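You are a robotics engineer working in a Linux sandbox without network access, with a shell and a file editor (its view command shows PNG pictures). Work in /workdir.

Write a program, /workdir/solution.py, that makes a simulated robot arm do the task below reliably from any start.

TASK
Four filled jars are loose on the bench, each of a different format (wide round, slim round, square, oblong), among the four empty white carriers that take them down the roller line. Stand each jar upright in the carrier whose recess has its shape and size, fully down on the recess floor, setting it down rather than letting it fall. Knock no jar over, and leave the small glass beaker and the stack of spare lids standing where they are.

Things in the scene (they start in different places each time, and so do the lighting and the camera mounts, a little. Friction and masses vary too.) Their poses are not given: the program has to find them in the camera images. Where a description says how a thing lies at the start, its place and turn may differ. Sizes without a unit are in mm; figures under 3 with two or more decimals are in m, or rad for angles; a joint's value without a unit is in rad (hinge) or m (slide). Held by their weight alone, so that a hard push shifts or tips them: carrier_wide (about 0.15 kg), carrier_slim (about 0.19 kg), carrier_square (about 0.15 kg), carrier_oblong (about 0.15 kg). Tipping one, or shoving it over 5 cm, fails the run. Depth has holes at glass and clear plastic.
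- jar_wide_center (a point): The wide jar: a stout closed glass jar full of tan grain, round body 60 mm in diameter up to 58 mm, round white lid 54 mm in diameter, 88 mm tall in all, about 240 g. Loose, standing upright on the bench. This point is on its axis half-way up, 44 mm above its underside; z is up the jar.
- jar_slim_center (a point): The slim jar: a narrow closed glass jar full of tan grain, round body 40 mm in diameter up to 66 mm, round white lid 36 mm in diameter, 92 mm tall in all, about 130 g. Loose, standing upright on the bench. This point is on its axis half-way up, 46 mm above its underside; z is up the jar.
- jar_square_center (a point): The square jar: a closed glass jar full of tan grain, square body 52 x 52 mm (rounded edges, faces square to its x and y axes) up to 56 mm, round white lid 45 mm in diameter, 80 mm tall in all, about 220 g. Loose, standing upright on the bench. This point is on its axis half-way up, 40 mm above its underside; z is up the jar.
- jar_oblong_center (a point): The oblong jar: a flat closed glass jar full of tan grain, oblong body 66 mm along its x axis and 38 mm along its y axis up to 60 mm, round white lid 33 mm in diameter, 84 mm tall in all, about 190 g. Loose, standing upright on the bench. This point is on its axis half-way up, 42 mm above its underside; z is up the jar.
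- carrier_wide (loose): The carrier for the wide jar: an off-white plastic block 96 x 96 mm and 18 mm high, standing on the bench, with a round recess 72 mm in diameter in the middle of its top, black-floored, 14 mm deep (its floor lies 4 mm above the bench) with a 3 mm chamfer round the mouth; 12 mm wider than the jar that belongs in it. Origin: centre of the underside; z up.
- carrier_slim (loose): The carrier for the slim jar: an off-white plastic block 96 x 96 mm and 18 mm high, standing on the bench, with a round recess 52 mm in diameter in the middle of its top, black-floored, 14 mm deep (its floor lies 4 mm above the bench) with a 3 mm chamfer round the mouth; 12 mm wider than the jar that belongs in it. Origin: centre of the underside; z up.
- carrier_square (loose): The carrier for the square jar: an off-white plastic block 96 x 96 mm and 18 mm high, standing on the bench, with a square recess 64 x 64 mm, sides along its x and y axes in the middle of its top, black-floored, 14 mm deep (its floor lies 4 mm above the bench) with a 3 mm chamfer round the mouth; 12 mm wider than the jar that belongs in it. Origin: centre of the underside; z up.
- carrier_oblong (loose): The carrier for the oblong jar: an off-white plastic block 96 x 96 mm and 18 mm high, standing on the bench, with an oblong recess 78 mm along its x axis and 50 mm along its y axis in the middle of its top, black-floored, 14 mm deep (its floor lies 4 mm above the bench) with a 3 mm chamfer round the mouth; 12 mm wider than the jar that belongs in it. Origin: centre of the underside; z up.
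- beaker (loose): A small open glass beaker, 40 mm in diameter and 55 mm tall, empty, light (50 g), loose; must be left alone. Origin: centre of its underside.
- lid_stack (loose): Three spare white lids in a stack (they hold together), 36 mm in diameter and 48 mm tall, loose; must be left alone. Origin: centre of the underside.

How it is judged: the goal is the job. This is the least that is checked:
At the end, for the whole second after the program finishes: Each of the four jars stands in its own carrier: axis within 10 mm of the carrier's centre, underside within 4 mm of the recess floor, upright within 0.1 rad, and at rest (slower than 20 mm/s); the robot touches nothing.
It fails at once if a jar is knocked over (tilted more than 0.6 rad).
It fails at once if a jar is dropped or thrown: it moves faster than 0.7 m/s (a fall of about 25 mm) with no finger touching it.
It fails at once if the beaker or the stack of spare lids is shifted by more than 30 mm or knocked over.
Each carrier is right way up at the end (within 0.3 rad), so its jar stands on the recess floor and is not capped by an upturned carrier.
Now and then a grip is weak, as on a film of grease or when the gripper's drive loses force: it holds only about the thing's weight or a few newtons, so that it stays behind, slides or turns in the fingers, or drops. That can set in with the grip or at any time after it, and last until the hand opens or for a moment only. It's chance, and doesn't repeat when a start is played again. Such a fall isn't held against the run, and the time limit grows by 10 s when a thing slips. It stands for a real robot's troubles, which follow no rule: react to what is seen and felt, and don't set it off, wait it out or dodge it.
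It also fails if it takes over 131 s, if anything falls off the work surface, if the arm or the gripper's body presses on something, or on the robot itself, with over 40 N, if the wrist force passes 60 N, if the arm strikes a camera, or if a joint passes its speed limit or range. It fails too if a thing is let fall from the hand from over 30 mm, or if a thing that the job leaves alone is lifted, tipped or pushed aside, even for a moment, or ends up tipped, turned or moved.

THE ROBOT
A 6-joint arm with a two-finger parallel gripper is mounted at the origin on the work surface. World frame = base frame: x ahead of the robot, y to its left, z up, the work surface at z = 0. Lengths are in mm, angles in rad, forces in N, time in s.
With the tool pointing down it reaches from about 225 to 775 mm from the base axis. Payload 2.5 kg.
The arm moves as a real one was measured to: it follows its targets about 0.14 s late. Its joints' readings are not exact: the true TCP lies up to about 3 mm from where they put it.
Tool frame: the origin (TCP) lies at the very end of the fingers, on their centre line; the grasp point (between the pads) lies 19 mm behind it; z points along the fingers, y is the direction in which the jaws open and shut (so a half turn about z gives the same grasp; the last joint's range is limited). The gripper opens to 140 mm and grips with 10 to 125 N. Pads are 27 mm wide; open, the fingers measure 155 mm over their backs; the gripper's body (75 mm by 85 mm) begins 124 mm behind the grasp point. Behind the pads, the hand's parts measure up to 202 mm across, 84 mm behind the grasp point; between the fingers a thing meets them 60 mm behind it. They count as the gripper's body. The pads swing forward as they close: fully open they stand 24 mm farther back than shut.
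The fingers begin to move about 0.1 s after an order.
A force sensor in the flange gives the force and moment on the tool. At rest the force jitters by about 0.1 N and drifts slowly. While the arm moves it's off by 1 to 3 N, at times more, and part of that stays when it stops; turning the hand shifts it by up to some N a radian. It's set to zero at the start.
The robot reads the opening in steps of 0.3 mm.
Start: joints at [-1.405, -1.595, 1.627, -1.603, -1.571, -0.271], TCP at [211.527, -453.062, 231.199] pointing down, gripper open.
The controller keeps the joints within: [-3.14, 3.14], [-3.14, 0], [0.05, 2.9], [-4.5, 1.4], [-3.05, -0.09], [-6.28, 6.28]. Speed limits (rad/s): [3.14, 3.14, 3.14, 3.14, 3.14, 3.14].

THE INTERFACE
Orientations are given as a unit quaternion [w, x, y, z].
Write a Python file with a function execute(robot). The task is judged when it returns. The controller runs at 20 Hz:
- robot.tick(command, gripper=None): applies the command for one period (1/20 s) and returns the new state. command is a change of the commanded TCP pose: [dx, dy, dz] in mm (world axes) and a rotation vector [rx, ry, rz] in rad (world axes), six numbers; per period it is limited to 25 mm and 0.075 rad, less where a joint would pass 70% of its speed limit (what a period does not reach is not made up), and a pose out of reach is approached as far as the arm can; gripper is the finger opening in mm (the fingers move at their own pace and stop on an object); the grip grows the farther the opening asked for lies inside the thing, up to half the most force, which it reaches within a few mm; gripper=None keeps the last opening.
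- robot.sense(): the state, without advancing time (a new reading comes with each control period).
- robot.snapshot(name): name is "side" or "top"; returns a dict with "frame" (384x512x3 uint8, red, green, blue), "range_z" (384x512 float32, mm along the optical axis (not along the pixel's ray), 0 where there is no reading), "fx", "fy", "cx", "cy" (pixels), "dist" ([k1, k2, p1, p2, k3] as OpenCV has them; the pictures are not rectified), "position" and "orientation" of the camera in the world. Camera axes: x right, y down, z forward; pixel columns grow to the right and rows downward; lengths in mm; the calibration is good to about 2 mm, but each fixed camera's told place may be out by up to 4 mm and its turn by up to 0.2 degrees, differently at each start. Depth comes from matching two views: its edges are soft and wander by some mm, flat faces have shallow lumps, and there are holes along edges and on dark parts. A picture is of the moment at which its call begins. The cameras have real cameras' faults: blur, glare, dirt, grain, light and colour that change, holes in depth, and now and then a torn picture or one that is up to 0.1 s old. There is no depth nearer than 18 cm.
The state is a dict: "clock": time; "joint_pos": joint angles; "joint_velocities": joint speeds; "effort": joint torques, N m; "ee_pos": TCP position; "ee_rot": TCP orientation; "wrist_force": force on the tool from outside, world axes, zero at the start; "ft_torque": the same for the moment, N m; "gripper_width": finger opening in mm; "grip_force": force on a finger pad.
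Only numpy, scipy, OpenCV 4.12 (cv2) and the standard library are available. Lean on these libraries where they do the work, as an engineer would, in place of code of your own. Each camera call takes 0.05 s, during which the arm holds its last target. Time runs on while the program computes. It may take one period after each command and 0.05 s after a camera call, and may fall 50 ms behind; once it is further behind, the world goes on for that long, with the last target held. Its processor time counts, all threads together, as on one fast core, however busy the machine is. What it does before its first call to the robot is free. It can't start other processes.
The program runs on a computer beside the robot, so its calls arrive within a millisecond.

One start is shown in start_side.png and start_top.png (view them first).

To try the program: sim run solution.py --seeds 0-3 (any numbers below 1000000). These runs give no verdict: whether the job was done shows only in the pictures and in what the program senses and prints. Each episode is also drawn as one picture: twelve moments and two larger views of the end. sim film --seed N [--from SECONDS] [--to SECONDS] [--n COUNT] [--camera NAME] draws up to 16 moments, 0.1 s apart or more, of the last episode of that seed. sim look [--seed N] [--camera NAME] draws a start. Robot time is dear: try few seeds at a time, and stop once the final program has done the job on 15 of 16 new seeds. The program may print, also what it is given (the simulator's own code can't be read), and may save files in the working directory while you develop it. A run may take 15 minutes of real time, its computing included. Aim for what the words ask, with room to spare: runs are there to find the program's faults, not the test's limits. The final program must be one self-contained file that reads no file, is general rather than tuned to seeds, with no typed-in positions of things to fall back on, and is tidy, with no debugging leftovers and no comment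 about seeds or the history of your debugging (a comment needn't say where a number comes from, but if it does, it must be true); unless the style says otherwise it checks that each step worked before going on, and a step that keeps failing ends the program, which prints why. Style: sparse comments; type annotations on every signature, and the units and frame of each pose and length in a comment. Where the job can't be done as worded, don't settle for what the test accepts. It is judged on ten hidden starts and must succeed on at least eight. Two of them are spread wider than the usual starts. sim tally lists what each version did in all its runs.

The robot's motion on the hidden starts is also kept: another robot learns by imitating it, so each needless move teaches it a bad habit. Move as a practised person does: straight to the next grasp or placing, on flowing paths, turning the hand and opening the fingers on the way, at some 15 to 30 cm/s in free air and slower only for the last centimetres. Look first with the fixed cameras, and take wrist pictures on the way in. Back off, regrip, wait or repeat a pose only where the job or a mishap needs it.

View /workdir/start_side.png

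View /workdir/start_top.png

```bash
cd /workdir; ls -la; sim --help; sim run --help; sim look --help; sim film --help; python3 -V; nproc; python3 -c "import matplotlib"
```

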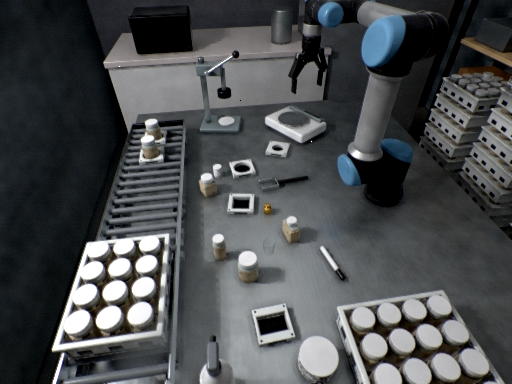

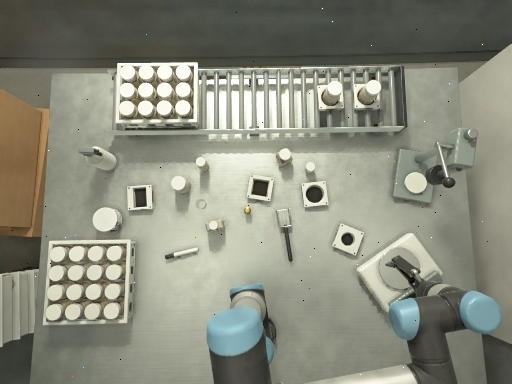

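```text
total 560
drwxr-xr-x  3 agent agent   4096 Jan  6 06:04 .
drwxr-xr-x 23 root  root    4096 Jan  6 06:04 ..
drwxr-xr-x  2 agent agent   4096 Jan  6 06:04 pics
-rw-r--r--  1 agent agent 299243 Jan  1  1970 start_side.png
-rw-r--r--  1 agent agent 254816 Jan  1  1970 start_top.png
usage: sim [-h] {run,look,film,tally} ...

positional arguments:
  {run,look,film,tally}

options:
  -h, --help            show this help message and exit
usage: sim run [-h] [--seeds SEEDS] [--film] program

positional arguments:
  program

options:
  -h, --help     show this help message and exit
  --seeds SEEDS
  --film
usage: sim look [-h] [--seed SEED] [--camera CAMERA]

options:
  -h, --help       show this help message and exit
  --seed SEED
  --camera CAMERA
usage: sim film [-h] [--seed SEED] [--from START] [--to STOP] [--n N]
                [--camera CAMERA]

options:
  -h, --help       show this help message and exit
  --seed SEED
  --from START
  --to STOP
  --n N
  --camera CAMERA
Python 3.13.15
4
Traceback (most recent call last):
  File "<string>", line 1, in <module>
    import matplotlib
ModuleNotFoundError: No module named 'matplotlib'
```

```bash
cd /workdir; mkdir -p data; cat > cap.py <<'E'
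import pickle, glob, numpy as np
def execute(robot):
    d={'state':robot.sense(),'top':[],'side':[]}
    for i in range(4):
        for n in ('top','side'):
            d[n].append(robot.snapshot(n))
    k=len(glob.glob('/workdir/data/c*.pkl'))
    import hashlib
    h=hashlib.md5(d['top'][0]['frame'].tobytes()).hexdigest()[:6]
    pickle.dump(d,open(f'data/c_{h}.pkl','wb'))
    print(h,d['state'])
    for n in ('top','side'):
        print({k:v for k,v in d[n][0].items() if k not in('frame','range_z')})
E
time sim run cap.py --seeds 0-3; ls data pics
```

```text
seed 0: ran (1.7 s)
  peaks (forces smoothed over 0.04 s; joint_speed as a share of its limit): {'wrist_N': 0.02, 'joint_speed': 0.0}
  printed:
    0728fc {'clock': 0.0, 'joint_pos': array([-1.405308, -1.5945  ,  1.6272  , -1.6035  , -1.5708  , -0.271308]), 'joint_velocities': array([ 0.00151309, -0.00067247, -0.00160487, -0.00121549, -0.00135498,
           -0.00015852]), 'effort': array([ 5.02810290e-02, -2.25865749e+01, -2.36944659e+01, -2.70459186e+00,
           -7.23447869e-03,  2.45986751e-02]), 'ee_pos': array([ 211.52348196, -453.06320909,  231.1988611 ]), 'ee_rot': array([ 2.59371351e-06,  8.43516080e-01, -5.37103921e-01, -1.37361160e-07]), 'wrist_force': array([0., 0., 0.]), 'ft_torque': array([-8.54843049e-05, -1.20279148e-03,  7.27581075e-04]), 'grip_force': 0.0, 'gripper_width': 140.13}
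    {'fx': 319.6, 'fy': 319.6, 'cx': 256.78000000000003, 'cy': 198.7, 'dist': array([0.0338, 0.    , 0.    , 0.    , 0.    ]), 'position': array([ 370.76729426,  -13.09438062, 1277.51534781]), 'orientation': array([ 0.03469739, -0.70415545,  0.70827021, -0.03625618])}
    {'fx': 313.576, 'fy': 313.208, 'cx': 259.348, 'cy': 194.332, 'dist': array([-5.293e-02,  5.821e-02,  7.000e-05,  2.400e-04, -1.911e-02]), 'position': array([610.82925224, 819.59887258, 828.60378655]), 'orientation': array([-0.03155689,  0.05351976,  0.91347795, -0.40211669])}
seed 1: ran (1.7 s)
  peaks (forces smoothed over 0.04 s; joint_speed as a share of its limit): {'wrist_N': 0.02, 'joint_speed': 0.0}
  printed:
    4c910b {'clock': 0.0, 'joint_pos': array([-1.405296, -1.5945  ,  1.6272  , -1.6035  , -1.5708  , -0.271296]), 'joint_velocities': array([ 6.77317026e-05,  3.46402762e-04, -1.29660259e-03, -4.32600974e-04,
            2.66698875e-03,  1.66518689e-03]), 'effort': array([  0.06368516, -22.66762961, -23.66387303,  -2.69541232,
             0.06106997,   0.05743512]), 'ee_pos': array([ 211.52891871, -453.06067078,  231.1988611 ]), 'ee_rot': array([ 2.59371516e-06,  8.43516080e-01, -5.37103921e-01, -1.37330036e-07]), 'wrist_force': array([0., 0., 0.]), 'ft_torque': array([0.01394104, 0.00929349, 0.00525314]), 'grip_force': 0.0, 'gripper_width': 140.13}
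    {'fx': 319.6, 'fy': 319.6, 'cx': 256.78000000000003, 'cy': 198.7, 'dist': array([0.0338, 0.    , 0.    , 0.    , 0.    ]), 'position': array([ 355.73482472,   -3.27680101, 1300.16273547]), 'orientation': array([ 0.03880474, -0.69886831,  0.71317336, -0.03822356])}
    {'fx': 313.576, 'fy': 313.208, 'cx': 259.348, 'cy': 194.332, 'dist': array([-5.293e-02,  5.821e-02,  7.000e-05,  2.400e-04, -1.911e-02]), 'position': array([610.34015249, 834.13568025, 842.78178278]), 'orientation': array([-0.02349458,  0.07488147,  0.91358371, -0.39900574])}
seed 2: ran (1.7 s)
  peaks (forces smoothed over 0.04 s; joint_speed as a share of its limit): {'wrist_N': 0.02, 'joint_speed': 0.0}
  printed:
    43c351 {'clock': 0.0, 'joint_pos': array([-1.405296, -1.5945  ,  1.6272  , -1.6035  , -1.5708  , -0.271296]), 'joint_velocities': array([-0.00019291, -0.00095855,  0.00181734,  0.0004085 ,  0.00165424,
           -0.00169538]), 'effort': array([ 5.05030823e-02, -2.27221155e+01, -2.36968815e+01, -2.70582410e+00,
           -1.62576723e-03, -4.46512990e-02]), 'ee_pos': array([ 211.52891871, -453.06067078,  231.1988611 ]), 'ee_rot': array([ 2.59371516e-06,  8.43516080e-01, -5.37103921e-01, -1.37330036e-07]), 'wrist_force': array([0., 0., 0.]), 'ft_torque': array([-0.00021401,  0.00202533,  0.00152729]), 'grip_force': 0.0, 'gripper_width': 140.13}
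    {'fx': 319.6, 'fy': 319.6, 'cx': 256.78000000000003, 'cy': 198.7, 'dist': array([0.0338, 0.    , 0.    , 0.    , 0.    ]), 'position': array([ 365.41093538,   14.63496737, 1303.2376376 ]), 'orientation': array([-0.02820693,  0.71179075, -0.70035825,  0.04535002])}
    {'fx': 313.576, 'fy': 313.208, 'cx': 259.348, 'cy': 194.332, 'dist': array([-5.293e-02,  5.821e-02,  7.000e-05,  2.400e-04, -1.911e-02]), 'position': array([606.06029421, 836.83482869, 864.18469342]), 'orientation': array([-0.02330477,  0.04965013,  0.9161358 , -0.39709816])}
seed 3: ran (1.7 s)
  peaks (forces smoothed over 0.04 s; joint_speed as a share of its limit): {'wrist_N': 0.02, 'joint_speed': 0.0}
  printed:
    6b0252 {'clock': 0.0, 'joint_pos': array([-1.405296, -1.5945  ,  1.6272  , -1.6035  , -1.570788, -0.271296]), 'joint_velocities': array([-5.37118924e-04,  1.02225923e-03,  7.16944225e-04,  8.24556128e-04,
           -2.51162058e-05, -1.20455011e-03]), 'effort': array([-1.23139291e-03, -2.28136571e+01, -2.37108069e+01, -2.63647726e+00,
            2.75425903e-02, -8.99029210e-03]), 'ee_pos': array([ 211.53298872, -453.05999097,  231.19886111]), 'ee_rot': array([-1.41866921e-06,  8.43516080e-01, -5.37103921e-01,  4.32369806e-06]), 'wrist_force': array([0., 0., 0.]), 'ft_torque': array([-0.010975  ,  0.00171899,  0.00836652]), 'grip_force': 0.0, 'gripper_width': 140.13}
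    {'fx': 319.6, 'fy': 319.6, 'cx': 256.78000000000003, 'cy': 198.7, 'dist': array([0.0338, 0.    , 0.    , 0.    , 0.    ]), 'position': array([ 378.6733735 ,   -2.28779401, 1304.56988952]), 'orientation': array([-0.03044303,  0.71464773, -0.69841744,  0.02376823])}
    {'fx': 313.576, 'fy': 313.208, 'cx': 259.348, 'cy': 194.332, 'dist': array([-5.293e-02,  5.821e-02,  7.000e-05,  2.400e-04, -1.911e-02]), 'position': array([590.42034465, 841.53598135, 828.3559651 ]), 'orientation': array([-0.02820942,  0.05403762,  0.90814973, -0.41418381])}
4 run
data:
c_0728fc.pkl
c_43c351.pkl
c_4c910b.pkl
c_6b0252.pkl

pics:

real	0m7.612s
user	0m0.022s
sys	0m0.008s
```

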